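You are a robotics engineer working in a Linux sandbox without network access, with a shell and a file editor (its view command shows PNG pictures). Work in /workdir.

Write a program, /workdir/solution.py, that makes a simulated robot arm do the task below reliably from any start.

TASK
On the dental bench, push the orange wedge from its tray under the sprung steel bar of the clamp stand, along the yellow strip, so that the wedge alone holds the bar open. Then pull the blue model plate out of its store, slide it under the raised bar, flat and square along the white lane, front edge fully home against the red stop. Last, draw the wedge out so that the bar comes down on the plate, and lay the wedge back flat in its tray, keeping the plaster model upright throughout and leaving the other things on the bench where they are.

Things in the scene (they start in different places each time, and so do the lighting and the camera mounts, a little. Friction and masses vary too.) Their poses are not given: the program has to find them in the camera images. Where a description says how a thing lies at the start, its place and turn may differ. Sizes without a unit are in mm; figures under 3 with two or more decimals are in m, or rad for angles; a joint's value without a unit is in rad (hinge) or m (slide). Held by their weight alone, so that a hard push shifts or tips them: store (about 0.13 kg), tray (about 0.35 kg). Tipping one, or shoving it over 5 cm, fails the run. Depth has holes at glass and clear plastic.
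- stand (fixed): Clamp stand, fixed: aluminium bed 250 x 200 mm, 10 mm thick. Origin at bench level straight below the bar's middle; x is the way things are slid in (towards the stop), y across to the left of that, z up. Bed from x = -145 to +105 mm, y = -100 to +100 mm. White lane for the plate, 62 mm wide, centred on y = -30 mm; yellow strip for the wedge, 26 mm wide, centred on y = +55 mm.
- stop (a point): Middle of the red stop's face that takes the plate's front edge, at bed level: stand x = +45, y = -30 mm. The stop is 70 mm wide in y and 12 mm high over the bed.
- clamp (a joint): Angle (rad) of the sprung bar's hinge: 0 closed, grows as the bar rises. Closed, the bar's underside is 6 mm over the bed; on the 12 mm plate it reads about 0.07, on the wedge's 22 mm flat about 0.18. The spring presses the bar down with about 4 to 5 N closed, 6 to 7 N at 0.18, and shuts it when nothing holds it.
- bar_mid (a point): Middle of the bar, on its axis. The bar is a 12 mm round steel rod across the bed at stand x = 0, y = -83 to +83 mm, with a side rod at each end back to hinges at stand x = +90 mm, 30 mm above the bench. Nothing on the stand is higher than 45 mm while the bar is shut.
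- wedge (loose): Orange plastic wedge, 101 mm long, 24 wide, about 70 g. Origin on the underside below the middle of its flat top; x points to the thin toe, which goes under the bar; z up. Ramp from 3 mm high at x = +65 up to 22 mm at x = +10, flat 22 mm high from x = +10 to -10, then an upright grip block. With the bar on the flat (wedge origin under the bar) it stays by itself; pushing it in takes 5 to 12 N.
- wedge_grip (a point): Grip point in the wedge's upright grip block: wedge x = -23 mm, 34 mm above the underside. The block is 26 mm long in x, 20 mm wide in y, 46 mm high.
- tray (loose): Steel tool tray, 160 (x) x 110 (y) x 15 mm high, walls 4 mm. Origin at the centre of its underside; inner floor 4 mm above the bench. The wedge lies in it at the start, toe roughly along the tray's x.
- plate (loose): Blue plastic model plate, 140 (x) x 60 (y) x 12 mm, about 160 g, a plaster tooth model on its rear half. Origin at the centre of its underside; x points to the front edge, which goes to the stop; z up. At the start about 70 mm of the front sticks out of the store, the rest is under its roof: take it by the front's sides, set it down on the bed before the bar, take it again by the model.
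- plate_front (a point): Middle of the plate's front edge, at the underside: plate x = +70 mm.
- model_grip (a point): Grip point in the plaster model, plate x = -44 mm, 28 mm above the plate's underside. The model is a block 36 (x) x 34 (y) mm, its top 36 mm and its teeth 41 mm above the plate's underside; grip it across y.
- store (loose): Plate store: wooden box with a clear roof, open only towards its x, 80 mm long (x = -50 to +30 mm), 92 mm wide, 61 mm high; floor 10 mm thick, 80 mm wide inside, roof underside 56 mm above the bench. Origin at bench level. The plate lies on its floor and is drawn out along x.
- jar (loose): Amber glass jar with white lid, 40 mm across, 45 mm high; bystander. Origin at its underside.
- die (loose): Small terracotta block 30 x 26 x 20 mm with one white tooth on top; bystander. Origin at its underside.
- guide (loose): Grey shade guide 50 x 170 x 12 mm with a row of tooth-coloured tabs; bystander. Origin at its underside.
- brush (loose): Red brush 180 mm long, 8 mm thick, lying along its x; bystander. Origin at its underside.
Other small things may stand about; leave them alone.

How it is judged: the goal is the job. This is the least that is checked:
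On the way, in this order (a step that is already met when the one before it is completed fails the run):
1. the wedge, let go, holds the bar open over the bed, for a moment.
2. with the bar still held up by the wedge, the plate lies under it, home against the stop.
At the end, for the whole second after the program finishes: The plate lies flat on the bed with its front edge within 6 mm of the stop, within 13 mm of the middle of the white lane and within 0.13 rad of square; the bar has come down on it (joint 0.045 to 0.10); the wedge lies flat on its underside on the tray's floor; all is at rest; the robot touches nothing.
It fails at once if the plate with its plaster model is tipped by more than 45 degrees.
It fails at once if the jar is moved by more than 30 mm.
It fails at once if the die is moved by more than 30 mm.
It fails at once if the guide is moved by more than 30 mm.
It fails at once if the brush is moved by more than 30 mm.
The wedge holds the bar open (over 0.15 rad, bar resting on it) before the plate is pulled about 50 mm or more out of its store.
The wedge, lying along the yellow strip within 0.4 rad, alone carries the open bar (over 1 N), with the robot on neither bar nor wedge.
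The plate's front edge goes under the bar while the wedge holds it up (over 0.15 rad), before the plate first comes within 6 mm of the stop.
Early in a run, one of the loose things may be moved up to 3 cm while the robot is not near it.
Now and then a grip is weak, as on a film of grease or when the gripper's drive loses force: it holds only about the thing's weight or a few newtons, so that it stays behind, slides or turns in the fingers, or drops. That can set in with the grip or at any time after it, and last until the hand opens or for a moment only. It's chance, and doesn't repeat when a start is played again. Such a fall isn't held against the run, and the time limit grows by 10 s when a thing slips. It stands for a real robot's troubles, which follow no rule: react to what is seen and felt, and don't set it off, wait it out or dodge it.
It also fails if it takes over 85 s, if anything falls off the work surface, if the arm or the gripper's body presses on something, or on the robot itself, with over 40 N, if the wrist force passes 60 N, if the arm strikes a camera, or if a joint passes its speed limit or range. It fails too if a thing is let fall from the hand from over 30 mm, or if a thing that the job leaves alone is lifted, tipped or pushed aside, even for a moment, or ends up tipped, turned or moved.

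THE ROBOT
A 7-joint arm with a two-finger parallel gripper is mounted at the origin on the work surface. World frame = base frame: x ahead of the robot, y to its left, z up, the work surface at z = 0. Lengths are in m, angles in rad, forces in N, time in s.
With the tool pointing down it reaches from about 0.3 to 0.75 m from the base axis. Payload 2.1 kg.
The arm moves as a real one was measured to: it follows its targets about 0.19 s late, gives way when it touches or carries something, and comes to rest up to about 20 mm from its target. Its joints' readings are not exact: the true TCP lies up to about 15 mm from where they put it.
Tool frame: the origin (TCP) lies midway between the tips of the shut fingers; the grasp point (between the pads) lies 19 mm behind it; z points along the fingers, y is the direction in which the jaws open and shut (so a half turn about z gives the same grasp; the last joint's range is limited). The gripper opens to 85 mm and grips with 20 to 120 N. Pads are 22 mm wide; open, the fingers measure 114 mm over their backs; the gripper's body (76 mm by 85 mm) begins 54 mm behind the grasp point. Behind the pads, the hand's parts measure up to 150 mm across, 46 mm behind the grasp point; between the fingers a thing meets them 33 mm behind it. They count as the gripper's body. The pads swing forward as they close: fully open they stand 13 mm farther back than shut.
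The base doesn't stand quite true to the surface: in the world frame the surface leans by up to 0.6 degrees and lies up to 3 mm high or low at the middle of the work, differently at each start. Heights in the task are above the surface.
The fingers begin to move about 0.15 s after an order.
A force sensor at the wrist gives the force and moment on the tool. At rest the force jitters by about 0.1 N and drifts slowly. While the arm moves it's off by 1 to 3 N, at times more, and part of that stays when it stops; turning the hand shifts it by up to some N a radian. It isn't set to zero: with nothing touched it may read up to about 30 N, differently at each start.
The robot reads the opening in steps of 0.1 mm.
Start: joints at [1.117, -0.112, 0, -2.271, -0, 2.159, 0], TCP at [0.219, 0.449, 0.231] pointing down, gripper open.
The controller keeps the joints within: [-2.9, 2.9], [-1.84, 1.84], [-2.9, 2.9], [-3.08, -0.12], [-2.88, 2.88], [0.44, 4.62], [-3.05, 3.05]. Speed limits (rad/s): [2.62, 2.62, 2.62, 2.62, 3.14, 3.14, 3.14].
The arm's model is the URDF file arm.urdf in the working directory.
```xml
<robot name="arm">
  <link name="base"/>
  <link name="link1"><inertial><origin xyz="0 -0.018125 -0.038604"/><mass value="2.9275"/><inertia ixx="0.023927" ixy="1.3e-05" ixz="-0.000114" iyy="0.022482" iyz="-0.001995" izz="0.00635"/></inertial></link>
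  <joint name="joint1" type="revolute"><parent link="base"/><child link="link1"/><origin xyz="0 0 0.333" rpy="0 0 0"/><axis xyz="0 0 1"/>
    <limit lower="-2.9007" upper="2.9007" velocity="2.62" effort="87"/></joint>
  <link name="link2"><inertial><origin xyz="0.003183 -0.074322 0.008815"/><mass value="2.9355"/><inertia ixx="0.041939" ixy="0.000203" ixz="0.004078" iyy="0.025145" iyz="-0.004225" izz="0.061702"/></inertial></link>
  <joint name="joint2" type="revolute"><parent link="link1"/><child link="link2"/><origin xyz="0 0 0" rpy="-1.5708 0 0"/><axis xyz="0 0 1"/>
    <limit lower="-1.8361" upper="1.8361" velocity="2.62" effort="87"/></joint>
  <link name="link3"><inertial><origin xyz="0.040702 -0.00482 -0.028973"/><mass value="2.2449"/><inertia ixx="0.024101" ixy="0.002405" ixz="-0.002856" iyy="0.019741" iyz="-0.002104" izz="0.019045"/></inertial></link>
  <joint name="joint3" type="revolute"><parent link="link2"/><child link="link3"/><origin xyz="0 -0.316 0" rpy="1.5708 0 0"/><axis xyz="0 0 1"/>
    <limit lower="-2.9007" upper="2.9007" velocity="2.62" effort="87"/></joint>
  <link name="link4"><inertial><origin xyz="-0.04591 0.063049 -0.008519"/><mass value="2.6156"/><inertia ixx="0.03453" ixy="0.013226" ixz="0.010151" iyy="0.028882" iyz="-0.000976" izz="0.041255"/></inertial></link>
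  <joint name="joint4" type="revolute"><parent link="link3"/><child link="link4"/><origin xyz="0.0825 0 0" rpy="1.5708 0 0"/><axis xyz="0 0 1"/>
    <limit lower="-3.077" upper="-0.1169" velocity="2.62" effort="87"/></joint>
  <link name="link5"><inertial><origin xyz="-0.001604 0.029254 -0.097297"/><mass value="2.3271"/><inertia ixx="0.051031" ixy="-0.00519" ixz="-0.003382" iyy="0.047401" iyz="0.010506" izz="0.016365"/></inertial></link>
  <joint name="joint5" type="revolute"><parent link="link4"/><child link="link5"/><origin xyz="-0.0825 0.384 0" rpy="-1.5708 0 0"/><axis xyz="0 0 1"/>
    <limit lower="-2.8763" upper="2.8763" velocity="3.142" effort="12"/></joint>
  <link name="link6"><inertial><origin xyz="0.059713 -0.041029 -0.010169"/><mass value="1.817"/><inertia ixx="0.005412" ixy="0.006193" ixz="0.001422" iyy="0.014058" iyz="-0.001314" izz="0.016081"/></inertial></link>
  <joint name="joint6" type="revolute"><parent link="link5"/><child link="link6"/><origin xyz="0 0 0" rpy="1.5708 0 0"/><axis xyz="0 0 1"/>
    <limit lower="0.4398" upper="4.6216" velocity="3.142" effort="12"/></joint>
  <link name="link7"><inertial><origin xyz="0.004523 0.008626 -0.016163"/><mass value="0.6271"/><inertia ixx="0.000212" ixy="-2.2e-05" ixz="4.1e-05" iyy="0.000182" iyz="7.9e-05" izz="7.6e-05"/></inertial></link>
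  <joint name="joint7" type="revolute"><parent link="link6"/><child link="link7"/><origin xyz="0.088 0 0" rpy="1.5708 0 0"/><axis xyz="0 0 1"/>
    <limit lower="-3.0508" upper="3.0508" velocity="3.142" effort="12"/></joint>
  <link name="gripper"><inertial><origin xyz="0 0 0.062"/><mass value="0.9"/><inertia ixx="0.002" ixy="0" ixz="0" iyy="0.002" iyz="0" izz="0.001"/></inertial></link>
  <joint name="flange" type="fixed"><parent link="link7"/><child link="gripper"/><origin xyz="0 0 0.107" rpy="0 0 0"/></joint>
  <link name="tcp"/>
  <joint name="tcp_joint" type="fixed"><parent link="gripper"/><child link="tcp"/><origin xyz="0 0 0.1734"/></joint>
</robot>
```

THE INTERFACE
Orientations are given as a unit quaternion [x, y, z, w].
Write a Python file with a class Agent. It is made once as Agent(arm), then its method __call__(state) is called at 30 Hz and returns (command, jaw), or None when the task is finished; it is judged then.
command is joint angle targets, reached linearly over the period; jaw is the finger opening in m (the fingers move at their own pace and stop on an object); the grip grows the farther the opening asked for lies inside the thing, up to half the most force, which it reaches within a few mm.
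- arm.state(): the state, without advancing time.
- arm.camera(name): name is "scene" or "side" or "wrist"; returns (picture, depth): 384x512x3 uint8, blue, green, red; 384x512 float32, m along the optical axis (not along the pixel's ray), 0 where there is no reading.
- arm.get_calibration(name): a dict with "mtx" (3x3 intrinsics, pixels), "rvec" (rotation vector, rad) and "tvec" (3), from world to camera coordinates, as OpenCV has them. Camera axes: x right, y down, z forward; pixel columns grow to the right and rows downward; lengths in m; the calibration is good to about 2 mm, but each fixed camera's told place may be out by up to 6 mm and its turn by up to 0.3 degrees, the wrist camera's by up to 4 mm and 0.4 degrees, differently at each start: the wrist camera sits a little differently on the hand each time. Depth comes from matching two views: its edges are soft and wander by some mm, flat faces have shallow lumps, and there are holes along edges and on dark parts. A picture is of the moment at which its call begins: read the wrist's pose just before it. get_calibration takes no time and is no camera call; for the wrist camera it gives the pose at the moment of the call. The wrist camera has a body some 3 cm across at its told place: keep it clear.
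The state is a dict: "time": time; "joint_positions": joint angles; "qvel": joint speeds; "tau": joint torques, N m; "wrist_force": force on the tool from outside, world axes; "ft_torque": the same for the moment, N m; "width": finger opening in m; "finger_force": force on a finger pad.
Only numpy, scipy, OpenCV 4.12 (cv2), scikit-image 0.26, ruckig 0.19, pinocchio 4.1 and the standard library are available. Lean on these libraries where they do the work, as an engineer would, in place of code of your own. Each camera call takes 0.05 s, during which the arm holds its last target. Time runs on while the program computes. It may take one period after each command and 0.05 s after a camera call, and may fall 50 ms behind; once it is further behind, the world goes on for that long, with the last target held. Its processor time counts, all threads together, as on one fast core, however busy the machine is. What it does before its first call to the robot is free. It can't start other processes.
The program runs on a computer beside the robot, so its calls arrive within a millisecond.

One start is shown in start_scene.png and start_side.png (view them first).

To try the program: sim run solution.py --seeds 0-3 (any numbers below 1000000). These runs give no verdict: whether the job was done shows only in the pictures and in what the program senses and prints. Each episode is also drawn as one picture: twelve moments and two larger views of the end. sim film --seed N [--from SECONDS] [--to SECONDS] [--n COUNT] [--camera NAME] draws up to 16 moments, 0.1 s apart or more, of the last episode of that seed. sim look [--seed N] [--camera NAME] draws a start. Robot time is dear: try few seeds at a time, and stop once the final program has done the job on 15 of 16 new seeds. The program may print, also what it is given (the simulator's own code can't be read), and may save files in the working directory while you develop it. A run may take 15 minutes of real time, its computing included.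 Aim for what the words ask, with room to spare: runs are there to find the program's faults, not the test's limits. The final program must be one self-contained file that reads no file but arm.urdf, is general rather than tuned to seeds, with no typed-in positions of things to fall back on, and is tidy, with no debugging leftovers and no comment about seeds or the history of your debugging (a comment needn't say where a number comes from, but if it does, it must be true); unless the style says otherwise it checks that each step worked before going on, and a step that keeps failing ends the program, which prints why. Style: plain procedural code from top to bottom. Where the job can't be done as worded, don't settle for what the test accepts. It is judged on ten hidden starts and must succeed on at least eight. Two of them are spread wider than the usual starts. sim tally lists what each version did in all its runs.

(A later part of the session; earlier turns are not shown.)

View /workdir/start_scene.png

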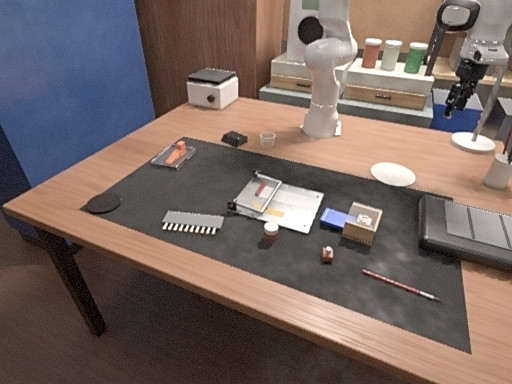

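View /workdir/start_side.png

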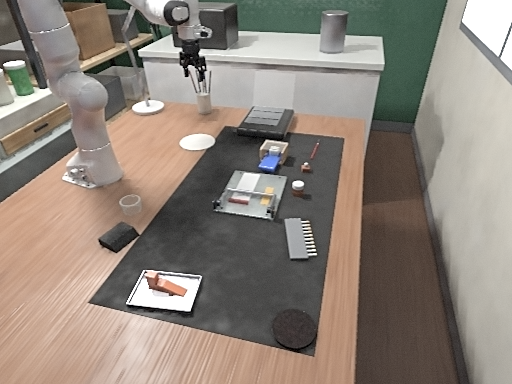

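```bash
cd /workdir && wc -l solution.py && sed -n 1,420p solution.py
```

```bash
cd /workdir && sed -n 420,800p solution.py
```

```bash
cd /workdir && sed -n 800,1300p solution.py
```

```text
1150 solution.py
"""Wedge the clamp bar open, slide the model plate under it, and put the wedge back.

Poses are pinocchio SE3s in the bench frame (the world frame levelled on the bench).
The hand frame is the TCP frame turned so that z is up; the wrist camera is on its -x side.
Whatever moves the robot is a generator that yields one command per period.
"""
from collections import deque
from itertools import product
from types import SimpleNamespace

import cv2
import numpy as np
import pinocchio as pin
from ruckig import InputParameter, OutputParameter, Result, Ruckig, Synchronization
from scipy.ndimage import map_coordinates
from scipy.optimize import least_squares

DT = 1 / 30
MM = 0.001
TRIES = 4

# ---------------------------------------------------------------- the arm

MODEL = pin.buildModelFromUrdf("arm.urdf")
DATA = MODEL.createData()
TCP = MODEL.getFrameId("tcp")
FLANGE = MODEL.getFrameId("gripper")
TCP_TO_HAND = pin.SE3(np.diag([1.0, -1.0, -1.0]), np.zeros(3))
IK_JOINTS = [0, 1, 3, 4, 5, 6]

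# The arm acts as springs and dampers at the joints and at the flange, with dry friction.
JOINT_SPRING = np.diag([40.0, 30, 50, 25, 35, 25, 10])
JOINT_DAMPER = np.diag([4.0, 6, 5, 5, 3, 2, 1])
FLANGE_SPRING = np.diag([400.0, 400, 400, 15, 15, 15])
FLANGE_DAMPER = np.diag([37.0, 37, 37, 2, 2, 2])
FRICTION = np.array([0.55, 1.1, 0.5, 0.85, 0.55, 0.68, 0.4])
ROTOR_INERTIA = 0.1 * np.eye(7)
TRIM_LIMIT = np.array([12.0, 14, 12, 10, 5, 5, 2])

# The controller limits how fast targets may change; the arm keeps up at these joint speeds.
JOINT_PACE = np.array([0.9, 0.8, 0.9, 0.8, 1.2, 1.2, 1.9])
FAST, BRISK, SLOW = 0.5, 0.2, 0.06  # m/s
OPEN = 85 * MM
CLEAR = 80 * MM  # with the finger tips this high, the hand and the wedge in it pass over everything
HIGH = 110 * MM  # the same for a leaning hand
PAD_TOP = np.array([-11, 0, 51]) * MM  # camera-side top edge of the open pads, hand frame

# ---------------------------------------------------------------- the things


def frame(x=0.0, y=0.0, z=0.0, yaw=0.0, pitch=0.0):
    return pin.SE3(pin.rpy.rpyToMatrix(0.0, pitch, yaw), np.array([x, y, z], float))


def shift(x=0.0, y=0.0, z=0.0):
    """A translation given in mm."""
    return frame(x * MM, y * MM, z * MM)


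def yaw_of(pose):
    return np.arctan2(pose.rotation[1, 0], pose.rotation[0, 0])


def transform(pose, points):
    return points @ pose.rotation.T + pose.translation


def top_of(blocks, xy):
    """Height of a shape at the given points."""
    x, y = xy.T
    top = np.zeros(len(xy))
    for x0, x1, y0, y1, z0, z1 in blocks:
        inside = (x >= x0) & (x <= x1) & (y >= y0) & (y <= y1)
        top = np.maximum(top, inside * np.interp(x, [x0, x1], [z0, z1]))
    return top


def make_shape(name, step, blocks, unseen=0.2, above=-1):
    """Sample the top and the edges of a shape made of blocks (x0, x1, y0, y1, top at x0, top at x1; mm).

    `unseen` is the misfit, 0 to 1, that a search counts for a part of it that is hidden;
    a search uses only the parts higher than `above` mm (by default the surroundings too).
    """
    blocks, step = np.array(blocks) * MM, step * MM
    low, high = blocks[:, [0, 2]].min(0), blocks[:, [1, 3]].max(0)
    axes = [np.arange(a - 1.5 * step, b + 2 * step, step) for a, b in zip(low, high)]
    grid = np.dstack(np.meshgrid(*axes)).reshape(-1, 2)
    edges, normals = [], []
    for x0, x1, y0, y1, _, _ in blocks:
        xs, ys = (np.arange(a + 3 * MM, b - 2 * MM, 2 * MM) for a, b in ((x0, x1), (y0, y1)))
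        for x, y, normal in ((x0, ys, (-1, 0)), (x1, ys, (1, 0)), (xs, y0, (0, -1)), (xs, y1, (0, 1))):
            side = np.column_stack(np.broadcast_arrays(x, y))
            edges.extend(side)
            normals.extend([normal] * len(side))
    edges, normals = np.array(edges), np.array(normals, float)
    top = top_of(blocks, edges - MM * normals)
    drop = top - top_of(blocks, edges + MM * normals)
    keep = drop > 7 * MM
    tops = top_of(blocks, grid)
    around = [top_of(blocks, grid + side) for side in 3 * MM * np.r_[np.eye(2), -np.eye(2)]]
    flat = (tops > 0) & (np.ptp(around, axis=0) < 3 * MM)
    used = tops > above * MM
    return SimpleNamespace(name=name, unseen=unseen, grid=grid[used], tops=tops[used],
                           faces=np.c_[grid, tops][flat], drops=drop[keep],
                           edges=np.c_[edges, top][keep], normals=np.c_[normals, 0 * top][keep])


BED_BLOCK = (-145, 105, -100, 100, 10, 10)
BED = make_shape("bed", 10, [BED_BLOCK])
STAND = make_shape("stand", 10, [BED_BLOCK, (-6, 6, -83, 83, 25, 25), (45, 55, -65, 5, 20, 20),
                                 (0, 90, -89, -77, 25, 32), (0, 90, 77, 89, 25, 32)], unseen=0.6)
WEDGE = make_shape("wedge", 4, [(-36, -10, -10, 10, 46, 46), (-10, 10, -12, 12, 22, 22),
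                                (10, 65, -12, 12, 22, 3)])
PLATE = make_shape("plate", 6, [(-70, 70, -30, 30, 12, 12), (-62, -26, -17, 17, 36, 36)], unseen=0.3)
TRAY = make_shape("tray", 2, [(-80, 80, -55, 55, 4, 4), (-80, -76, -55, 55, 14, 14),
                              (76, 80, -55, 55, 14, 14), (-80, 80, -55, -51, 14, 14),
                              (-80, 80, 51, 55, 14, 14)], unseen=1.0, above=4.5)

# Colours as HSV ranges. From afar glare pales the wedge, and the dark rims of things pass for it.
ORANGE = ((4, 60, 35), (14, 255, 255))
ORANGE_FROM_AFAR = ((3, 45, 100), (14, 255, 255))
BLUE = ((100, 55, 45), (130, 255, 255))

# Places on the stand and in the tray.
WEDGE_BEFORE_BAR = shift(-80, 55, 10)
WEDGE_UNDER_BAR = shift(-4, 55, 10)
PLATE_BEFORE_BAR = shift(-88, -30, 10)
PLATE_HOME = shift(-25, -30, 10)
WEDGE_IN_TRAY = shift(-14.5, 0, 4)

# Where the hand goes, over each thing, for the wrist camera to see all of it.
STAND_VIEWPOINT = shift(-55, 10, 150)
WEDGE_VIEWPOINT = shift(10, 0, 130)
PLATE_VIEWPOINT = shift(40, 0, 130)


def patch(xs, ys, zs):
    """Points filling a flat patch, from its (low, high) extents in mm."""
    axes = [np.linspace(low, high, 6 if high > low else 1) for low, high in (xs, ys, zs)]
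    return np.stack(np.meshgrid(*axes), axis=-1).reshape(-1, 3) * MM


# Grips: the hand's pose on the thing, the thing's width there, the opening to come in with,
# and patches of the thing that the wrist camera sees while it is held.
BLOCK_GRIP = SimpleNamespace(hand=shift(-24.5, 0, 15), width=20 * MM, opening=46 * MM,
                             patches=[patch((-36, -36), (-5, 5), (10, 22)), patch((-36, -36), (-5, 5), (28, 38)),
                                      patch((-29, -17), (-5, 5), (46, 46))])
FRONT_GRIP = SimpleNamespace(hand=shift(40, 0, -2), width=60 * MM, opening=76 * MM,
                             patches=[patch((-10, 10), (-20, 20), (12, 12)), patch((58, 62), (-20, 20), (12, 12))])
MODEL_GRIP = SimpleNamespace(hand=shift(-44, 0, 15), width=34 * MM, opening=56 * MM)
PLATE_WEIGHT = 1.6

# The height map covers all the arm can reach on the bench.
MAP_CORNER = np.array([0.0, -0.85])
MAP_CELL = 2 * MM
MAP_SIZE = (500, 850)

robot = SimpleNamespace()  # the arm's state, plan and calibration
scene = SimpleNamespace()  # poses of the stand, the tray, and the plate as it lay in the store


class Failure(Exception):
    """A step cannot be done; the message says why."""


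def report(text):
    print(f"{robot.state['time']:5.1f} s  {text}")


# ---------------------------------------------------------------- kinematics
# robot.errors holds what calibration has found: joint offsets (7), the wrist
# camera's turn on the hand (3), and the bench's lean (2) and height (1).


def base_pose(errors):
    return pin.SE3(pin.exp3(np.r_[errors[10:12], 0]), np.array([0, 0, errors[12]]))


def hand_pose(joints, errors):
    pin.framesForwardKinematics(MODEL, DATA, joints + errors[:7])
    return base_pose(errors) * DATA.oMf[TCP] * TCP_TO_HAND


def camera_pose(joints, errors):
    turn = pin.exp3(errors[7:10])
    return hand_pose(joints, errors) * pin.SE3(turn, PAD_TOP - turn @ PAD_TOP) * robot.mount


def hand_now():
    return hand_pose(robot.state["joint_positions"], robot.errors)


def jacobian(joints, link):
    return pin.computeFrameJacobian(MODEL, DATA, joints, link, pin.LOCAL_WORLD_ALIGNED)


def solve_joints(pose, joints):
    joints = joints.copy()
    for _ in range(3):
        now = hand_pose(joints, robot.errors)
        miss = np.r_[pose.translation - now.translation, pin.log3(pose.rotation @ now.rotation.T)]
        reach = jacobian(joints, TCP)[:, IK_JOINTS]
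        joints[IK_JOINTS] += np.linalg.solve(reach.T @ reach + 1e-5 * np.eye(6), reach.T @ miss)
    return np.clip(joints, MODEL.lowerPositionLimit + 0.05, MODEL.upperPositionLimit - 0.05)


def to_vector(pose):
    """Position, roll, pitch and yaw, the yaw taken on the side that the last joint can reach."""
    roll, pitch, yaw = pin.rpy.matrixToRpy(pose.rotation)
    bearing = np.arctan2(pose.translation[1], pose.translation[0])
    turn = (yaw - bearing + np.pi) % (2 * np.pi) - np.pi
    return [*pose.translation, roll, pitch, bearing + np.clip(turn, -2.93, 2.93)]


def from_vector(vector):
    return pin.SE3(pin.rpy.rpyToMatrix(*vector[3:]), np.array(vector[:3]))


def rehearse(start, goal, joints):
    """The least time that a straight move takes at the joints' pace, and the joint angles at its end.

    The time is infinite if the arm cannot make the move.
    """
    start, way = np.array(start), np.subtract(goal, start)
    count = 1 + int(np.max(np.abs(way) / np.repeat([30 * MM, 0.1], 3)))
    time = 0.0
    for share in np.arange(1, count + 1) / count:
        pose, before = from_vector(start + share * way), joints
        joints = solve_joints(pose, before)
        step = np.abs(joints - before)
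        if np.abs(pin.log6(pose.actInv(hand_pose(joints, robot.errors))).vector).max() > 0.002 or step.max() > 0.4:
            return np.inf, joints
        time = max(time, count * np.max(step / JOINT_PACE))
    return time, joints


# ---------------------------------------------------------------- motion


def command(joints):
    """The target that makes the soft, sticky arm follow the planned joint angles."""
    plan = robot.plan
    plan.append(joints)
    speed = (plan[-1] - plan[-3]) / (2 * DT)
    acceleration = (plan[-1] - 2 * plan[-2] + plan[-3]) / DT**2
    # A command takes effect a little over three periods after it is given.
    miss = 0.7 * plan[-5] + 0.3 * plan[-6] - robot.state["joint_positions"]
    speed_miss = (plan[-5] - plan[-6]) / DT - robot.state["qvel"]
    flange = jacobian(joints, FLANGE)
    spring = JOINT_SPRING + flange.T @ FLANGE_SPRING @ flange
    damper = JOINT_DAMPER + flange.T @ FLANGE_DAMPER @ flange
    inertia = pin.crba(MODEL, DATA, joints) + ROTOR_INERTIA
    robot.trim = np.clip(robot.trim + 2.5 * DT * spring @ miss, -TRIM_LIMIT, TRIM_LIMIT)
    torque = (inertia @ acceleration + damper @ speed + robot.trim
              + FRICTION * np.tanh((speed + 2 * miss) / 0.01))
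    return plan[-2] + 0.4 * miss + 0.06 * speed_miss + np.linalg.solve(spring, torque), robot.jaw


def wait(seconds):
    for _ in range(round(seconds / DT)):
        yield command(robot.plan[-1])


def replan_from_rest():
    robot.path.current_position = to_vector(hand_pose(robot.plan[-1], robot.errors))
    robot.path.current_velocity = robot.path.current_acceleration = [0.0] * 6


def halt():
    """Give up the rest of the plan and stay where the hand really is."""
    robot.plan.extend([robot.state["joint_positions"]] * robot.plan.maxlen)
    replan_from_rest()


def force():
    return np.mean(robot.forces, axis=0)


def holding(grip):
    return abs(robot.state["width"] - grip.width) < 3 * MM


def holding_firmly(grip):
    return holding(grip) and robot.state["finger_force"] > 12


def move(goal, speed=FAST, blend=0.0, limit=25.0, grip=None):
    """Move the hand to a pose, or to within `blend` of it, so that the next move rounds the corner.

    Halts and returns False if the force on the hand changes by more than `limit`, or if `grip` gives way.
    """
    path, step, start_force = robot.path, OutputParameter(6), force()
    start = path.current_position
    path.target_position = to_vector(goal)
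    least_time, _ = rehearse(start, path.target_position, robot.plan[-1])
    if least_time == np.inf:
        raise Failure(f"the arm cannot reach {np.round(goal.translation, 2)}")
    speeds = np.array([speed] * 3 + [0.8, 0.8, 1.5])
    time = np.max(np.abs(np.subtract(path.target_position, start)) / speeds)
    pace = np.clip((time + DT) / (least_time + DT), 0.1, 1)
    path.max_velocity = list(pace * speeds)
    path.max_acceleration = [max(pace, 0.5) * a for a in [1.2 if speed > SLOW else 0.5] * 3 + [2.0, 2.0, 3.0]]
    path.max_jerk = [6.0] * 3 + [12.0] * 3
    while True:
        result = robot.planner.update(path, step)
        step.pass_to_input(path)
        yield command(solve_joints(from_vector(step.new_position), robot.plan[-1]))
        drift = 15 * np.linalg.norm(np.subtract(step.new_position, start)[3:])  # turning shifts the sensor's zero
        if np.linalg.norm(force() - start_force) > limit + drift or (grip and not holding_firmly(grip)):
            halt()
            return False
        if result != Result.Working or np.linalg.norm(step.new_position[:3] - goal.translation) < blend:
            return True


def settle(tolerance=1.0 * MM, patience=0.8):
    """Wait until the hand has caught up with the plan."""
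    yield from wait(0.17)
    goal = hand_pose(robot.plan[-1], robot.errors).translation
    for _ in range(round(patience / DT)):
        still = np.abs(robot.state["qvel"]).max() < 0.03
        if still and np.linalg.norm(hand_now().translation - goal) < tolerance:
            return
        yield from wait(DT)


def at_height(pose, z):
    return pin.SE3(pose.rotation, np.r_[pose.translation[:2], z])


def planned_hand():
    return from_vector(robot.path.current_position)


def set_jaw(opening):
    """Move the fingers and wait until they have stopped."""
    robot.jaw = opening
    yield from wait(0.23)
    for _ in range(45):
        before = robot.state["width"]
        yield from wait(2 * DT)
        if abs(robot.state["width"] - before) < 0.3 * MM:
            return


# ---------------------------------------------------------------- pictures


def take_picture(name):
    """A picture with its points in the camera's frame (NaN where there is no depth)."""
    joints = robot.arm.state()["joint_positions"]
    told = robot.arm.get_calibration(name)
    image, depth = robot.arm.camera(name)
    lens = told["mtx"]
    rows, columns = np.indices(depth.shape)
    rays = np.dstack([(columns - lens[0, 2]) / lens[0, 0], (rows - lens[1, 2]) / lens[1, 1],
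                      np.ones(depth.shape)])
    pose = pin.SE3(pin.exp3(np.ravel(told["rvec"])), np.ravel(told["tvec"])).inverse()
    return SimpleNamespace(joints=joints, lens=lens, pose=pose,
                           hsv=cv2.cvtColor(cv2.blur(image, (2, 2)), cv2.COLOR_BGR2HSV),
                           local=rays * np.where(depth > 0, depth, np.nan)[..., None])


def has_colour(picture, colour):
    return np.all((picture.hsv >= colour[0]) & (picture.hsv <= colour[1]), axis=-1)


def well_inside(picture, colour):
    return cv2.erode(has_colour(picture, colour).astype(np.uint8), np.ones((3, 3))) > 0


def on_map(points):
    cells = (points[..., :2] - MAP_CORNER) / MAP_CELL
    return ((cells >= 0) & (cells < MAP_SIZE)).all(-1)


def fit_bench(points, noise):
    """The well-filled plane with nothing below it, as a point and a normal."""
    points = points[on_map(points) & (np.abs(points[..., 2]) < 40 * MM)]
    if len(points) < 500:
        raise Failure("the bench is not in view")
    random = np.random.default_rng(0)
    points = points[random.integers(len(points), size=4000)]
    terms = np.c_[points[:, :2], np.ones(len(points))]
    triples = random.integers(len(points), size=(300, 3))
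    planes = (np.linalg.pinv(terms[triples]) @ points[triples, 2:])[..., 0]
    above = points[:1000, 2] - planes @ terms[:1000].T
    plane = planes[np.argmax((np.abs(above) < noise).sum(1) - 6 * (above < -2.5 * noise).sum(1))]
    for _ in range(4):
        near = np.abs(points[:, 2] - terms @ plane) < noise
        plane = np.linalg.lstsq(terms[near], points[near, 2], rcond=None)[0]
    normal = np.r_[-plane[:2], 1]
    return points[near].mean(0), normal / np.linalg.norm(normal)


def calibrate_mount(picture):
    """Place the wrist camera on the hand from where it sees the faces of the open pads."""
    mount = hand_pose(picture.joints, robot.errors).inverse() * picture.pose
    points = transform(mount, picture.local[picture.local[..., 2] < 0.2])
    error = np.zeros(3)
    for _ in range(4):
        x, y, z = ((points - error - PAD_TOP) / MM).T
        outward = np.abs(y) - robot.state["width"] / MM / 2
        pad = (z > -23) & (z < -6)
        inner = pad & (np.abs(x - 10) < 6) & (np.abs(outward) < 6)
        faces = (x[pad & (np.abs(x) < 6) & (np.abs(outward - 3.5) < 2)],
                 y[inner & (y > 0)], y[inner & (y < 0)],
                 z[(np.abs(z) < 5) & (np.abs(x - 7) < 5) & (np.abs(outward - 3) < 2)])
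        if min(map(len, faces)) < 10:
            raise Failure("the wrist camera does not see the pads")
        side, left, right, top = map(np.median, faces)
        error += np.array([side, (left + right) / 2, top]) * MM
    robot.mount = frame(*-error) * mount


def calibrate_arm(picture):
    """Update the estimate of the arm's errors so that the bench in this picture lies at z = 0."""
    camera = camera_pose(picture.joints, robot.errors)
    point, normal = fit_bench(transform(camera, picture.local[::3, ::3]), 1.5 * MM)
    point, normal = camera.actInv(point), camera.rotation.T @ normal
```

```text
    point, normal = camera.actInv(point), camera.rotation.T @ normal

    def misfit(errors):
        pose = camera_pose(picture.joints, errors)
        return np.r_[pose.act(point)[2] / (0.3 * MM), (pose.rotation @ normal)[:2] / 0.0015,
                     robot.certainty @ (errors - robot.errors)]

    fit = least_squares(misfit, robot.errors, method="lm")
    robot.errors, robot.certainty = fit.x, np.linalg.qr(fit.jac, mode="r")
    replan_from_rest()


def height_map(points, blur):
    """Mean height of the points over each cell of the map, NaN where there are none."""
    points = points[on_map(points) & (points[..., 2] > -15 * MM)]
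    cells = np.ravel_multi_index(((points[:, :2] - MAP_CORNER) / MAP_CELL).astype(int).T, MAP_SIZE)
    total, count = (cv2.blur(np.bincount(cells, weights, np.prod(MAP_SIZE)).reshape(MAP_SIZE), (blur, blur))
                    for weights in (points[:, 2], np.ones(len(points))))
    return (total / np.where(count > 1e-6, count, np.nan)).astype(np.float32)


def survey():
    """The whole bench as the two fixed cameras see it."""
    points, hsv = [], []
    for name in ("scene", "side"):
        picture = take_picture(name)
        cloud = transform(picture.pose, picture.local)
        point, normal = fit_bench(cloud[::3, ::3], 4 * MM)
        cloud[..., 2] = (cloud - point) @ normal
        # Leave out the arm, and the stray readings along its outline.
        arm = cv2.dilate((cloud[..., 2] > 120 * MM).astype(np.uint8), np.ones((11, 11))) > 0
        keep = on_map(cloud) & ~arm
        points.append(cloud[keep])
        hsv.append(picture.hsv[keep])
    points = np.vstack(points)
    return SimpleNamespace(points=points, hsv=np.vstack(hsv), map=height_map(points, 3))


def look():
    """The bench as the wrist camera sees it, without the hand and what it holds."""
    yield from settle(3 * MM)
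    view = take_picture("wrist")
    calibrate_arm(view)
    view.pose = camera_pose(view.joints, robot.errors)
    view.points = transform(view.pose, view.local)
    hand = view.points[..., 2] > hand_now().translation[2] - 20 * MM
    view.points[cv2.dilate(hand.astype(np.uint8), np.ones((9, 9))) > 0] = np.nan
    view.map = height_map(view.points[::2, ::2], 1)
    return view


# ---------------------------------------------------------------- finding things


def search(view, shape, places, yaws, base=0.0, spacing=4 * MM):
    """The pose at which a shape best fits the height map, out of the given places and yaws."""
    if len(places) == 0:
        raise Failure(f"the {shape.name} is not in sight")
    places = np.unique(np.round(places[:, :2] / spacing), axis=0) * spacing
    strides = np.array([MAP_SIZE[1], 1])
    cells = np.round((places - MAP_CORNER) / MAP_CELL).astype(int) @ strides
    expected = (base + shape.tops).astype(np.float32)
    around = shape.tops == 0
    best = (np.inf, None)
    for yaw in yaws:
        offsets = shape.grid @ frame(yaw=yaw).rotation[:2, :2].T
        offsets = np.floor(offsets / MAP_CELL).astype(int) @ strides
        excess = view.map.take(cells[:, None] + offsets, mode="clip") - expected
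        excess = np.where(around, np.maximum(excess, 0), np.abs(excess))
        cost = np.where(np.isnan(excess), shape.unseen, np.minimum(excess / (8 * MM), 1)).mean(1)
        if cost.min() < best[0]:
            best = (cost.min(), frame(*places[cost.argmin()], base, yaw))
    return best[1]


def near(pose, radius):
    steps = np.arange(-radius, radius + MM, 4 * MM)
    return pose.translation[:2] + np.dstack(np.meshgrid(steps, steps)).reshape(-1, 2)


def all_round(count):
    return np.linspace(-np.pi, np.pi, count, endpoint=False)


def sample(picture, values, points):
    """Per-pixel values in the direction of points given in the camera's frame."""
    u, v, w = np.moveaxis(points @ picture.lens.T, -1, 0)
    return map_coordinates(values, [v / w, u / w], order=0, cval=np.nan)


def seen_at(view, points):
    """Heights of what the camera sees in the direction of the given points."""
    return sample(view, view.points[..., 2], transform(view.pose.inverse(), points))


def fit_top(view, shape, pose, least_tilt=None):
    """Raise a pose until the shape's top lies on what is seen; tilt it too if it leans over `least_tilt`."""
    faces = transform(pose, shape.faces)
    gap = seen_at(view, faces) - faces[:, 2]
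    found = np.abs(gap) < 15 * MM
    if found.sum() < 10:
        raise Failure(f"too little of the {shape.name} is in sight")
    gap, (x, y, _) = gap[found], shape.faces[found].T
    if least_tilt:
        rise, roll, pitch = least_squares(lambda s: (s[0] + s[1] * y - s[2] * x - gap) / MM,
                                          [np.median(gap), 0, 0], loss="cauchy", x_scale=(MM, 0.03, 0.03)).x
        if np.hypot(roll, pitch) > least_tilt:
            top = frame(z=shape.tops.max())
            return pose * top * from_vector([0, 0, rise, roll, pitch, 0]) * top.inverse()
    return frame(z=np.median(gap)) * pose


def fit_edges(view, shape, pose, reaches):
    """Slide and turn a pose until the shape's edges lie on the steps in the depth picture."""
    for reach in reaches:
        offsets = np.arange(-reach, reach + 0.1, 0.5) * MM
        edges, normals = transform(pose, shape.edges), shape.normals @ pose.rotation.T
        level = edges[:, 2] - np.minimum(shape.drops, 20 * MM) / 2
        # Where the side face is in view, the step passes that level on the face, not at its top.
        facing = ((view.pose.translation - edges) * normals).sum(1) > 0
        edges[facing, 2] = level[facing]
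        seen = seen_at(view, edges[:, None] + offsets[:, None] * normals[:, None])
        high, low = seen > level[:, None], seen <= level[:, None]
        run = np.cumsum(high.astype(int) - low, axis=1)
        inside = (run - np.minimum(np.minimum.accumulate(run, axis=1), 0)).argmax(1)  # end of the high stretch
        rows = np.arange(len(edges))
        inside = np.clip(inside, 2, len(offsets) - 4)
        found = high[rows, inside - 2] & high[rows, inside] & low[rows, inside + 1] & low[rows, inside + 3]
        found &= np.abs(seen[rows, inside - 2] - level) < 16 * MM
        if np.abs(shape.normals[found, :2]).sum(0).min() < 5:
            raise Failure(f"too little of the {shape.name} is in sight")
        gap = offsets[inside[found]] + 0.25 * MM
        (x, y, _), (nx, ny, _) = shape.edges[found].T, shape.normals[found].T
        # The unknowns are x, y, yaw, and size, as the depth's scale can be out by about a percent.
        terms = np.c_[nx, ny, x * ny - y * nx, x * nx + y * ny]
        step = least_squares(lambda s: np.r_[(terms @ s - gap) / MM, s * (100, 100, 5, 150)], np.zeros(4),
                             loss="soft_l1", x_scale=(MM, MM, 0.02, 0.01)).x
        pose = pose * frame(step[0], step[1], 0.0, step[2])
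    return pose


def coloured(view, colour, low, high):
    """Points of the given colour between two heights (mm)."""
    z = view.points[..., 2]
    return view.points[has_colour(view, colour) & (z > low * MM) & (z < high * MM)]


def blobs(points, gap):
    """Split points into groups, bridging gaps of `gap` cells of 8 mm and leaving out the specks."""
    points = points[on_map(points)]
    cells = tuple(((points[:, :2] - MAP_CORNER) / (4 * MAP_CELL)).astype(int).T)
    filled = np.zeros(np.array(MAP_SIZE) // 4 + 1, np.uint8)
    filled[cells] = 1
    labels = cv2.connectedComponents(cv2.dilate(filled, np.ones((gap + 1, gap + 1))))[1][cells]
    return [points[labels == label] for label in np.flatnonzero(np.bincount(labels) > 40)]


def spot_stand(view):
    z = view.points[:, 2]
    return search(view, STAND, view.points[(z > 18 * MM) & (z < 28 * MM)], all_round(48), spacing=12 * MM)


def spot_wedge(view, ruled_out):
    """The large orange blob within reach that is not part of something else; its low end is the toe."""
    orange = coloured(view, ORANGE_FROM_AFAR, 12, 62)
    orange = orange[np.abs(np.linalg.norm(orange[:, :2], axis=1) - 0.54) < 0.28]
    store = scene.stored * shift(-35)  # its wood can look orange
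    for pose in [store, *ruled_out]:
        orange = orange[np.linalg.norm(orange[:, :2] - pose.translation[:2], axis=1) > 95 * MM]
    raised = view.points[view.points[..., 2] > 16 * MM]
    best = (0.0, None)
    for blob in blobs(orange, gap=1):
        around = np.linalg.norm(raised[:, :2] - blob[:, :2].mean(0), axis=1) < 60 * MM
        share = min(len(blob) / (around.sum() + 1), 1)
        score = len(blob) * share**2 * np.std(blob[:, :2], axis=0).sum()
        if score > best[0] and np.sum(raised[around, 2] > 68 * MM) < 10:
            best = (score, blob)
    if best[1] is None:
        raise Failure("the wedge is not in sight")
    spread = np.cov(best[1].T)
    axis = np.linalg.eigh(spread[:2, :2])[1][:, 1]
    axis *= -np.sign(axis @ spread[:2, 2])
    return frame(*best[1][:, :2].mean(0), 0.0, np.arctan2(axis[1], axis[0]))


def spot_plate(view):
    """The largest blue blob; it points away from the tall thing beside it, the store or else the model."""
    blue = blobs(coloured(view, BLUE, 6, 30), gap=1)
    if not blue:
        raise Failure("the plate is not in sight")
    middle = np.median(max(blue, key=len)[:, :2], axis=0)
    tall = view.points[(view.points[:, 2] > 30 * MM) & (view.points[:, 2] < 65 * MM), :2] - middle
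    tall = tall[np.linalg.norm(tall, axis=1) < 125 * MM]
    x, y = -np.percentile(tall, (5, 95), axis=0).mean(0) if len(tall) else scene.stand.rotation[:2, 0]
    return frame(*middle, 0.0, np.arctan2(y, x)) * shift(-30)


def wedge_distance(points):
    """Signed distance from the wedge's surface, for points in its frame."""
    x, y, z = points.T
    block = np.maximum.reduce([-36 * MM - x, x + 10 * MM, np.abs(y) - 10 * MM, -z, z - 46 * MM])
    ramp = 0.945 * (z - 22 * MM) + 0.327 * (x - 10 * MM)
    body = np.maximum.reduce([-10 * MM - x, x - 65 * MM, np.abs(y) - 12 * MM, -z, z - 22 * MM, ramp])
    return np.minimum(block, body)


def find_wedge(view):
    """The wedge's pose, however it lies, from fitting its solid to the raised orange points."""
    raised = well_inside(view, ORANGE) & (view.points[..., 2] > 5 * MM)
    solid = cv2.morphologyEx(cv2.medianBlur(raised.astype(np.uint8), 3), cv2.MORPH_OPEN, np.ones((9, 9))) > 0
    for gap in (4, 0):  # the bar may split the wedge in two; another orange thing may lie close by
        fits = [fit_wedge(blob, view.pose.translation) for blob in blobs(view.points[raised & solid], gap)
                if len(blob) > 700 and 65 * MM < np.linalg.norm(np.ptp(blob[:, :2], axis=0)) < 140 * MM]
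        misfit, pose = min(fits, key=lambda fit: fit[0], default=(np.inf, None))
        report(f"misfit {misfit / MM:.2f}")
        if misfit < 1.3 * MM:
            break
    else:
        raise Failure("the wedge is not in sight")
    roll, pitch, _ = pin.rpy.matrixToRpy(pose.rotation)
    if abs(roll) < 0.15 and abs(pitch) < 0.06:
        pose = fit_top(view, WEDGE, at_height(level(pose), pose.translation[2]))
        return fit_edges(view, WEDGE, pose, (8, 5))
    return pose


def fit_wedge(points, eye):
    points = points[::len(points) // 250]
    middle = points.mean(0)
    axis = np.linalg.eigh(np.cov(points[:, :2].T))[1][:, 1]
    sight = (eye - middle) / np.linalg.norm(eye - middle)
    best = (np.inf, None)
    for yaw in np.arctan2(axis[1], axis[0]) + np.array([0, np.pi]):
        for roll, pitch in ((0, 0), (1.57, 0), (-1.57, 0), (3.14, 0.4), (0, -0.6), (0, -1.57)):
            guess = from_vector([*(middle - 10 * MM * sight), roll, pitch, yaw]) * shift(-3, 0, -17)
            local = transform(guess.inverse(), points)
            fit = least_squares(lambda s: wedge_distance(transform(pin.exp6(s), local)) / MM, np.zeros(6),
                                loss="soft_l1", x_scale=[MM] * 3 + [0.03] * 3, max_nfev=15)
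            pose = guess * pin.exp6(fit.x).inverse()
            # The points must be on the side of the solid that faces the camera.
            buried = wedge_distance(transform(pose.inverse(), points + 4 * MM * sight)) < 0
            misfit = np.minimum(np.abs(fit.fun), 5).mean() * MM + buried.mean() * 3 * MM
            if misfit < best[0]:
                best = (misfit, pose)
            if misfit < 0.9 * MM:
                return best
    return best


def find_plate(view):
    blue = coloured(view, BLUE, 6, 45)
    if len(blue) < 300:
        raise Failure("the plate is not in sight")
    # The stop is as high as the plate and would pass for more of it.
    x, y, _ = np.moveaxis(transform(scene.stand.inverse(), view.points), -1, 0)
    stop = (np.abs(x - 55 * MM) < 11 * MM) & (np.abs(y + 30 * MM) < 40 * MM)
    points = np.where(stop[..., None], np.nan, view.points)
    # For the search, sort what is seen into below the plate's top, level with it, and above it.
    middle = np.median(blue, axis=0)
    x, y, z = (blue[::10] - middle).T
    slope = least_squares(lambda s: (s[0] * x + s[1] * y + s[2] - z) / MM, np.zeros(3), loss="cauchy").x
    rise = (points[::2, ::2] - middle) @ (-slope[0], -slope[1], 1) - slope[2]
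    heights = np.select([rise < -5 * MM, rise < 12 * MM], [0, 12 * MM], 36 * MM)
    view = SimpleNamespace(pose=view.pose, lens=view.lens, points=points,
                           map=height_map(np.dstack([points[::2, ::2, :2], heights]), 1))
    pose = search(view, PLATE, near(frame(*middle), 56 * MM), all_round(48))
    pose = at_height(pose, middle[2] + slope @ (*(pose.translation - middle)[:2], 1) - 12 * MM)
    pose = fit_edges(view, PLATE, fit_top(view, PLATE, pose, least_tilt=0.03), (14, 10, 7))
    return fit_edges(view, PLATE, fit_top(view, PLATE, pose), (5,))


def find_tray(view, guess, turn):
    pose = search(view, TRAY, near(guess, 44 * MM), yaw_of(guess) + np.arange(-turn, turn, 0.04))
    return fit_top(view, TRAY, fit_edges(view, TRAY, pose, (8, 6, 4)))


def find_stand(view, guess):
    pose = search(view, BED, near(guess, 24 * MM), yaw_of(guess) + np.linspace(-0.15, 0.15, 11))
    return fit_top(view, BED, fit_edges(view, BED, pose, (8, 6, 5)))


def held_as_gripped(picture, grip):
    """Whether the thing is still in the hand, where it was gripped."""
    if not holding_firmly(grip):
        report("the grip has given way")
        return False
    for points in grip.patches:
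        points = transform(robot.mount.inverse() * grip.hand.inverse(), points)
        miss = np.abs(sample(picture, picture.local[..., 2], points) - points[:, 2])
        report(f"patch {np.nanmedian(miss) / MM:.1f} {np.isfinite(miss).sum()}")
        if np.sum(miss > 7 * MM) > np.sum(miss <= 7 * MM):
            report("the grip has slipped")
            return False
    return True


def find_hand_on_wedge(picture):
    """The hand's pose on a lifted wedge that has slipped, or None. Between the pads it can only slide and pitch."""
    points = transform(robot.mount, picture.local[well_inside(picture, ORANGE)])
    points = points[(np.abs(points[:, 1]) < 6 * MM) & (transform(hand_now(), points)[:, 2] > 20 * MM)]
    if len(points) < 200 or not holding(BLOCK_GRIP):
        return None
    points = points[::len(points) // 200]
    best = (np.inf, None)
    for pitch in np.arange(-0.7, 1.4, 0.02):
        x, _, z = transform(frame(pitch=-pitch), points).T
        pose = frame(pitch=pitch) * frame(np.percentile(x, 8), 0.0, np.percentile(z, 95)) * shift(36, 0, -46)
        misfit = np.minimum(np.abs(wedge_distance(transform(pose.inverse(), points))), 4 * MM).mean()
        if misfit < best[0]:
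            best = (misfit, pose)
    return best[1].inverse()


def bar_angle(view, stand):
    """The clamp's angle, from the height of the bar's top."""
    x, y, z = transform(stand.inverse(), view.points[::2, ::2]).T
    top = z[(np.abs(x) < 3 * MM) & (y > -70 * MM) & (y < 35 * MM) & (z > 25 * MM)]
    if len(top) < 20:
        raise Failure("the bar is not in sight")
    return (np.percentile(top, 70) - 28 * MM) / (90 * MM)


def offset(pose, place):
    """Where a pose lies as seen from a place: x, y, z in mm, then yaw and tilt."""
    relative = place.inverse() * pose
    return (*(relative.translation / MM), yaw_of(relative), np.arccos(min(relative.rotation[2, 2], 1)))


def lies_at(pose, place, along, across, yaw):
    """Whether a thing lies flat at a place, within the given mm and rad."""
    return bool(np.all(np.abs(offset(pose, place)) < (along, across, 3, yaw, 0.06)))


def over_stand(pose):
    x, y, *_ = offset(pose, scene.stand)
    return -125 < x < 60 and abs(y) < 100


# ---------------------------------------------------------------- looking for things


def level(pose):
    return frame(*pose.translation[:2], 0.0, yaw_of(pose))


def look_from(pose):
    robot.jaw = OPEN
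    if not (yield from move(pose)):
        raise Failure("the hand ran into something")
    return (yield from look())


def look_at_stand():
    view = yield from look_from(level(scene.stand) * STAND_VIEWPOINT)
    scene.stand = find_stand(view, scene.stand)
    return view


def locate(guess, viewpoint, find, spot):
    """Find a thing with the wrist camera; if it is not at the guess, ask the fixed cameras where to look."""
    ruled_out, spotted = [], guess is None
    for tries_left in (3, 2, 1, 0):
        if guess is None:
            guess = spot(survey(), ruled_out)
        if over_stand(guess):
            view = yield from look_at_stand()
        else:
            view = yield from look_from(level(guess) * viewpoint)
        try:
            pose = find(view)
        except Failure:
            if not tries_left:
                raise
            if spotted:
                ruled_out.append(guess)
            guess, spotted = None, True
            continue
        x, y, _, yaw, _ = offset(level(pose), level(guess))
        well_seen = over_stand(pose) if over_stand(guess) else np.hypot(x, y) < 45
        if well_seen or not tries_left:
            return view, pose
```

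```text
            return view, pose
        guess = at_height(frame(*pose.translation, yaw_of(guess) if abs(yaw) > 1 else yaw_of(pose)), 0.0)


def locate_wedge(guess):
    return locate(guess, WEDGE_VIEWPOINT, find_wedge, spot_wedge)


def locate_plate(guess):
    return locate(guess, PLATE_VIEWPOINT, find_plate, lambda view, _: spot_plate(view))


# ---------------------------------------------------------------- handling things


def grasp(pose, grip):
    """Come down on a thing and grip it; return whether it is in the hand."""
    hand = pose * grip.hand
    robot.jaw = grip.opening
    yield from move(at_height(hand, CLEAR), blend=8 * MM)
    if not ((yield from move(hand * shift(z=15), BRISK, blend=8 * MM, limit=8))
            and (yield from move(hand, SLOW, limit=8))):
        report("the fingers met something on the way down")
        return False
    yield from settle()
    yield from set_jaw(grip.width - 10 * MM)
    if not holding_firmly(grip):
        report(f"poor grip: {robot.state['width'] / MM:.0f} mm wide, {robot.state['finger_force']:.0f} N")
    return holding_firmly(grip)


def release(grip):
    yield from set_jaw(grip.opening)
    yield from move(at_height(planned_hand(), HIGH), blend=25 * MM)


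def set_down(hand):
    """Lower the hand to a pose, or until what it holds touches down."""
    if (yield from move(frame(z=12 * MM) * hand, BRISK, blend=6 * MM, limit=6)):
        yield from move(frame(z=0.3 * MM) * hand, SLOW, limit=4)
    yield from settle(patience=0.4)


def slide(hand, grip, speed, limit=25.0):
    """Push or pull along the hand's x until it gets to the pose or is stopped, then stop pushing."""
    trim = robot.trim
    direction = np.sign(offset(hand, planned_hand())[0])
    if (yield from move(hand, speed, limit=limit, grip=grip)):
        for _ in range(30):
            if direction * offset(hand, hand_now())[0] < 1:
                break
            yield from wait(DT)
    robot.trim = trim


def put_down_slipped(picture, place):
    """Stand a wedge that has moved in the fingers on a place, tilting the hand to make up for it."""
    hand = find_hand_on_wedge(picture)
    if hand is not None:
        pitch = np.clip(pin.rpy.matrixToRpy(hand.rotation)[1], -0.6, 0.6)
        report(f"slipped to {np.round(offset(hand, BLOCK_GRIP.hand), 2).tolist()}")
        hand = place * frame(*(hand * shift(z=19)).translation, pitch=pitch) * shift(z=-19)
        yield from move(at_height(hand, planned_hand().translation[2]), BRISK)
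        yield from set_down(hand)


def carry_wedge(origin, place, find_place):
    """Carry the gripped wedge to a place, which is found anew from above it, and set it down.

    Returns whether it got there firmly held, and where to look for it (None if it fell on the way).
    """
    yield from move(at_height(planned_hand(), CLEAR), grip=BLOCK_GRIP)
    yield from settle(3 * MM)
    picture = take_picture("wrist")
    if not held_as_gripped(picture, BLOCK_GRIP):
        yield from put_down_slipped(picture, origin)
        return False, origin
    yield from move(at_height(place * BLOCK_GRIP.hand, CLEAR))
    view = yield from look()
    place = find_place(view)
    if not held_as_gripped(view, BLOCK_GRIP):
        yield from put_down_slipped(view, place)
        return False, place if holding(BLOCK_GRIP) else None
    yield from move(at_height(place * BLOCK_GRIP.hand, CLEAR - 20 * MM), BRISK, blend=10 * MM, limit=6)
    yield from set_down(place * BLOCK_GRIP.hand)
    return holding_firmly(BLOCK_GRIP), place


def find_strip(view):
    scene.stand = fit_top(view, BED, fit_edges(view, BED, scene.stand, (16, 8, 5)))
    return scene.stand * WEDGE_BEFORE_BAR


def find_tray_middle(view):
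    scene.tray = find_tray(view, scene.tray, 0.3)
    return scene.tray * WEDGE_IN_TRAY


def righting_grip(wedge):
    """For a fallen wedge: the hand's pose on its block, the block's width there, and how to stand it.

    The hand leans one way while the wedge lies and the other way once it stands. From its side
    the wedge is stood on one edge of its underside and settles the last bit by itself.
    """
    up = wedge.rotation[2]
    if abs(up[1]) > 0.6:
        side = np.sign(up[1])
        hand = from_vector([-23 * MM, -4 * MM * side, 35 * MM, -1.1 * side, 0, 0]) * frame(yaw=np.pi / 2)
        return hand, 26 * MM, from_vector([0, 0, 3.5 * MM, 0.3 * side, 0, 0])
    if up[2] > -0.4:
        return shift(-26, 0, 26) * frame(pitch=np.arctan2(up[0], up[2]) / 2), 20 * MM, frame()
    raise Failure("the wedge lies upside down")


def plan_righting(wedge):
    """The grip and the place in the tray with which the arm stands a fallen wedge up most easily."""
    hand, width, stance = righting_grip(wedge)
    best = (np.inf, None, None)
    for hand_turn, tray_turn in product((0, np.pi), repeat=2):
        grip = SimpleNamespace(hand=hand * frame(yaw=hand_turn), width=width, opening=width + 24 * MM)
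        place = scene.tray * frame(yaw=tray_turn) * WEDGE_IN_TRAY * stance
        pick, put = wedge * grip.hand, place * grip.hand
        cost, start, joints = 0.0, robot.path.current_position, robot.plan[-1]
        for pose in (at_height(pick, CLEAR), pick, at_height(pick, HIGH), at_height(put, HIGH), put,
                     at_height(put, HIGH), level(place) * WEDGE_VIEWPOINT):
            goal = to_vector(pose)
            time, joints = rehearse(start, goal, joints)
            cost, start = cost + time + 100 * abs(offset(from_vector(goal), pose)[3]), goal
        if cost < best[0]:
            best = (cost, grip, place)
    if best[1] is None:
        raise Failure("the arm cannot reach the fallen wedge in a way that stands it up")
    return best[1:]


def locate_upright_wedge(guess):
    """Find the wedge; if it has fallen over, stand it up in the tray first."""
    for _ in range(TRIES):
        view, wedge = yield from locate_wedge(guess)
        if wedge.rotation[2, 2] > 0.8:
            return view, wedge
        report("the wedge has fallen over")
        grip, place = plan_righting(wedge)
        guess = wedge
        if (yield from grasp(wedge, grip)):
            yield from move(at_height(planned_hand(), HIGH), blend=20 * MM)
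            yield from move(at_height(place * grip.hand, HIGH), blend=10 * MM)
            yield from set_down(place * grip.hand)
            guess = place if holding(grip) else None
        yield from release(grip)
    raise Failure("the wedge could not be stood up")


def carry_height(bench, start, end):
    """A height for the plate's underside that clears the bed and whatever stands between two poses."""
    points = bench.points[bench.points[..., 2] > 12 * MM]
    own = transform(scene.stored.inverse(), points)
    on_stand = np.abs(transform((scene.stand * shift(-20)).inverse(), points))
    points = points[((own[:, 0] > 90 * MM) | (np.abs(own[:, 1]) > 65 * MM))
                    & ((on_stand[:, 0] > 140 * MM) | (on_stand[:, 1] > 115 * MM))]
    swept = np.zeros(len(points), bool)
    for share in np.linspace(0.1, 1, 12):
        x, y, _ = transform(pin.SE3.Interpolate(level(start), level(end), share).inverse(), points).T
        swept |= (np.abs(x) < 80 * MM) & (np.abs(y) < 55 * MM)
    return np.percentile(points[swept, 2], 95) + 15 * MM if swept.sum() > 20 else 18 * MM


def take_weight(weight):
    robot.trim = robot.trim + weight * jacobian(robot.plan[-1], TCP)[2]


def carry_plate(bench, start, grip):
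    """Bring the gripped plate low over the bench into line with the lane and set it down before the bar."""
    place = scene.stand * PLATE_BEFORE_BAR
    entry = place * shift(-40)
    height = carry_height(bench, start, entry)
    report(f"carry height {height / MM:.0f}")
    for pose, blend in ((level(start), 4 * MM), (entry, 12 * MM)):
        if not (yield from move(at_height(pose, height) * grip.hand, BRISK, blend=blend, limit=10)):
            yield from set_down(at_height(planned_hand(), grip.hand.translation[2]))
            return False
    if holding(grip):
        yield from set_down(place * grip.hand)
    return holding(grip)


# ---------------------------------------------------------------- the job


def find_the_way():
    picture = take_picture("wrist")
    calibrate_mount(picture)
    calibrate_arm(picture)
    bench = survey()
    scene.stand = spot_stand(bench)
    scene.stored = spot_plate(bench)
    wedge = spot_wedge(bench, [])
    yield from look_at_stand()
    view, wedge = yield from locate_wedge(wedge)
    tray = find_tray(view, wedge * WEDGE_IN_TRAY.inverse(), 0.7)
    facing_base = tray.rotation[:, 0] @ tray.translation < 0
    scene.tray = tray * frame(yaw=np.pi) if facing_base else tray
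    return wedge


def wedge_bar_open(wedge):
    for _ in range(TRIES):
        guess = wedge
        if (yield from grasp(wedge, BLOCK_GRIP)):
            on_strip = lies_at(wedge, scene.stand * WEDGE_BEFORE_BAR * shift(40), 52, 6, 0.15)
            if not on_strip:
                on_strip, guess = yield from carry_wedge(wedge, scene.stand * WEDGE_BEFORE_BAR, find_strip)
            if on_strip:
                guess = scene.stand * WEDGE_UNDER_BAR
                yield from slide(guess * BLOCK_GRIP.hand * shift(z=0.3), BLOCK_GRIP, 0.04)
        yield from release(BLOCK_GRIP)
        view, wedge = yield from locate_upright_wedge(guess)
        report(f"wedge {np.round(offset(wedge, scene.stand * WEDGE_UNDER_BAR), 2).tolist()}")
        if lies_at(wedge, scene.stand * WEDGE_UNDER_BAR * shift(2), 7, 6, 0.15):
            angle = bar_angle(view, scene.stand)
            if angle > 0.16:
                report(f"the wedge holds the bar open at {angle:.2f} rad")
                return
    raise Failure("the wedge could not be pushed under the bar")


def fetch_plate(bench, plate):
    """Draw the plate out of the store by its front and lay it before the bar; return where to look for it."""
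    if not (yield from grasp(plate, FRONT_GRIP)):
        return plate
    take_weight(PLATE_WEIGHT)
    # Nose up, the front clears the stand's bed while the model stays below the roof.
    lifted = at_height(level(plate), scene.stored.translation[2] + 3.5 * MM) * frame(pitch=-0.03)
    drawn = frame(*lifted.rotation[:2, 0] * (90 - offset(plate, scene.stored)[0]) * MM) * lifted
    yield from move(lifted * FRONT_GRIP.hand, SLOW)
    yield from settle(patience=0.5)
    if not (yield from move(drawn * FRONT_GRIP.hand, 0.08, limit=8, grip=FRONT_GRIP)):
        report("the plate caught on something, or the grip gave way")
        return hand_now() * FRONT_GRIP.hand.inverse()
    yield from settle(2 * MM)
    if not held_as_gripped(take_picture("wrist"), FRONT_GRIP):
        return pin.SE3.Interpolate(plate, drawn, 0.5)
    arrived = yield from carry_plate(bench, drawn, FRONT_GRIP)
    return scene.stand * PLATE_BEFORE_BAR if arrived else None


def push_plate_home(bench, plate):
    """Take the plate by the model and slide it to the stop; return where to look for it."""
    if not (yield from grasp(plate, MODEL_GRIP)):
        return plate
    start, home = scene.stand * PLATE_BEFORE_BAR, scene.stand * PLATE_HOME
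    if lies_at(plate, start * shift(25), 45, 15, 0.25):
        squared = start * shift(min(offset(plate, start)[0], 50))
        yield from move(squared * MODEL_GRIP.hand * shift(z=0.3), SLOW, limit=10)
    elif not (yield from carry_plate(bench, plate, MODEL_GRIP)):
        return None
    if (yield from move(home * MODEL_GRIP.hand * shift(-5, 0, 0.3), SLOW, 3 * MM, limit=10, grip=MODEL_GRIP)):
        yield from slide(home * MODEL_GRIP.hand * shift(5, 0, 0.3), MODEL_GRIP, 0.015, limit=4)
    return home


def seat_plate():
    bench = survey()
    _, plate = yield from locate_plate(scene.stored)
    scene.stored = plate
    for _ in range(TRIES + 1):
        x, y, *_ = offset(plate, scene.stored)
        if x < 75 and abs(y) < 50:
            guess = yield from fetch_plate(bench, plate)
            yield from release(FRONT_GRIP)
        else:
            guess = yield from push_plate_home(bench, plate)
            yield from release(MODEL_GRIP)
        view, plate = yield from locate_plate(guess)
        report(f"plate {np.round(offset(plate, scene.stand * PLATE_HOME), 2).tolist()}")
        if over_stand(plate) and bar_angle(view, scene.stand) < 0.15:
            raise Failure("the bar came down before the plate was home")
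        if lies_at(plate, scene.stand * PLATE_HOME, 2.5, 5, 0.05):
            report("the plate is home against the stop")
            return find_wedge(view)
    raise Failure("the plate could not be brought home")


def return_wedge(wedge):
    for _ in range(TRIES):
        guess = wedge
        if (yield from grasp(wedge, BLOCK_GRIP)):
            clear = True
            if lies_at(wedge, scene.stand * WEDGE_BEFORE_BAR * shift(50), 47, 20, 0.4):
                wedge = guess = scene.stand * WEDGE_BEFORE_BAR
                yield from slide(wedge * BLOCK_GRIP.hand * shift(z=0.3), BLOCK_GRIP, SLOW)
                yield from settle(3 * MM)
                clear = held_as_gripped(take_picture("wrist"), BLOCK_GRIP)
            if clear:
                _, guess = yield from carry_wedge(wedge, scene.tray * WEDGE_IN_TRAY, find_tray_middle)
        yield from release(BLOCK_GRIP)
        view, wedge = yield from locate_upright_wedge(guess)
        if np.linalg.norm(wedge.translation - scene.tray.translation) < 60 * MM:
            find_tray_middle(view)
        report(f"wedge {np.round(offset(wedge, scene.tray * WEDGE_IN_TRAY), 2).tolist()}")
        if any(lies_at(wedge, scene.tray * frame(yaw=turn) * WEDGE_IN_TRAY, 20, 20, 0.3) for turn in (0, np.pi)):
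            report("the wedge lies in its tray")
            return
    raise Failure("the wedge could not be put back in its tray")


def check_clamp():
    view = yield from look_at_stand()
    angle, plate = bar_angle(view, scene.stand), find_plate(view)
    x, y, _, yaw, _ = offset(plate, scene.stand * PLATE_HOME)
    state = f"bar at {angle:.3f} rad, plate {-x:.1f} mm from the stop, {y:.1f} mm and {yaw:.3f} rad off the lane"
    if not (0.045 < angle < 0.10 and lies_at(plate, scene.stand * PLATE_HOME, 4, 8, 0.08)):
        raise Failure(f"the plate is not clamped as it should be: {state}")
    report(f"done: {state}")


def job():
    wedge = yield from find_the_way()
    yield from wedge_bar_open(wedge)
    wedge = yield from seat_plate()
    yield from return_wedge(wedge)
    yield from check_clamp()


def start(arm):
    robot.arm = arm
    robot.state = arm.state()
    robot.errors = np.zeros(13)
    robot.certainty = np.diag(1 / np.array([0.01] * 7 + [0.004] * 3 + [0.006, 0.006, 0.004]))
    robot.plan = deque([robot.state["joint_positions"]] * 6, maxlen=6)
    robot.forces = deque(maxlen=3)
    robot.trim = np.zeros(7)
    robot.jaw = OPEN
    robot.planner = Ruckig(6, DT)
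    robot.path = InputParameter(6)
    robot.path.synchronization = Synchronization.Phase


class Agent:
    def __init__(self, arm):
        start(arm)
        self.commands = job()

    def __call__(self, state):
        robot.state = state
        robot.forces.append(state["wrist_force"])
        try:
            return next(self.commands, None)
        except Failure as failure:
            report(f"giving up: {failure}")
            return None
```

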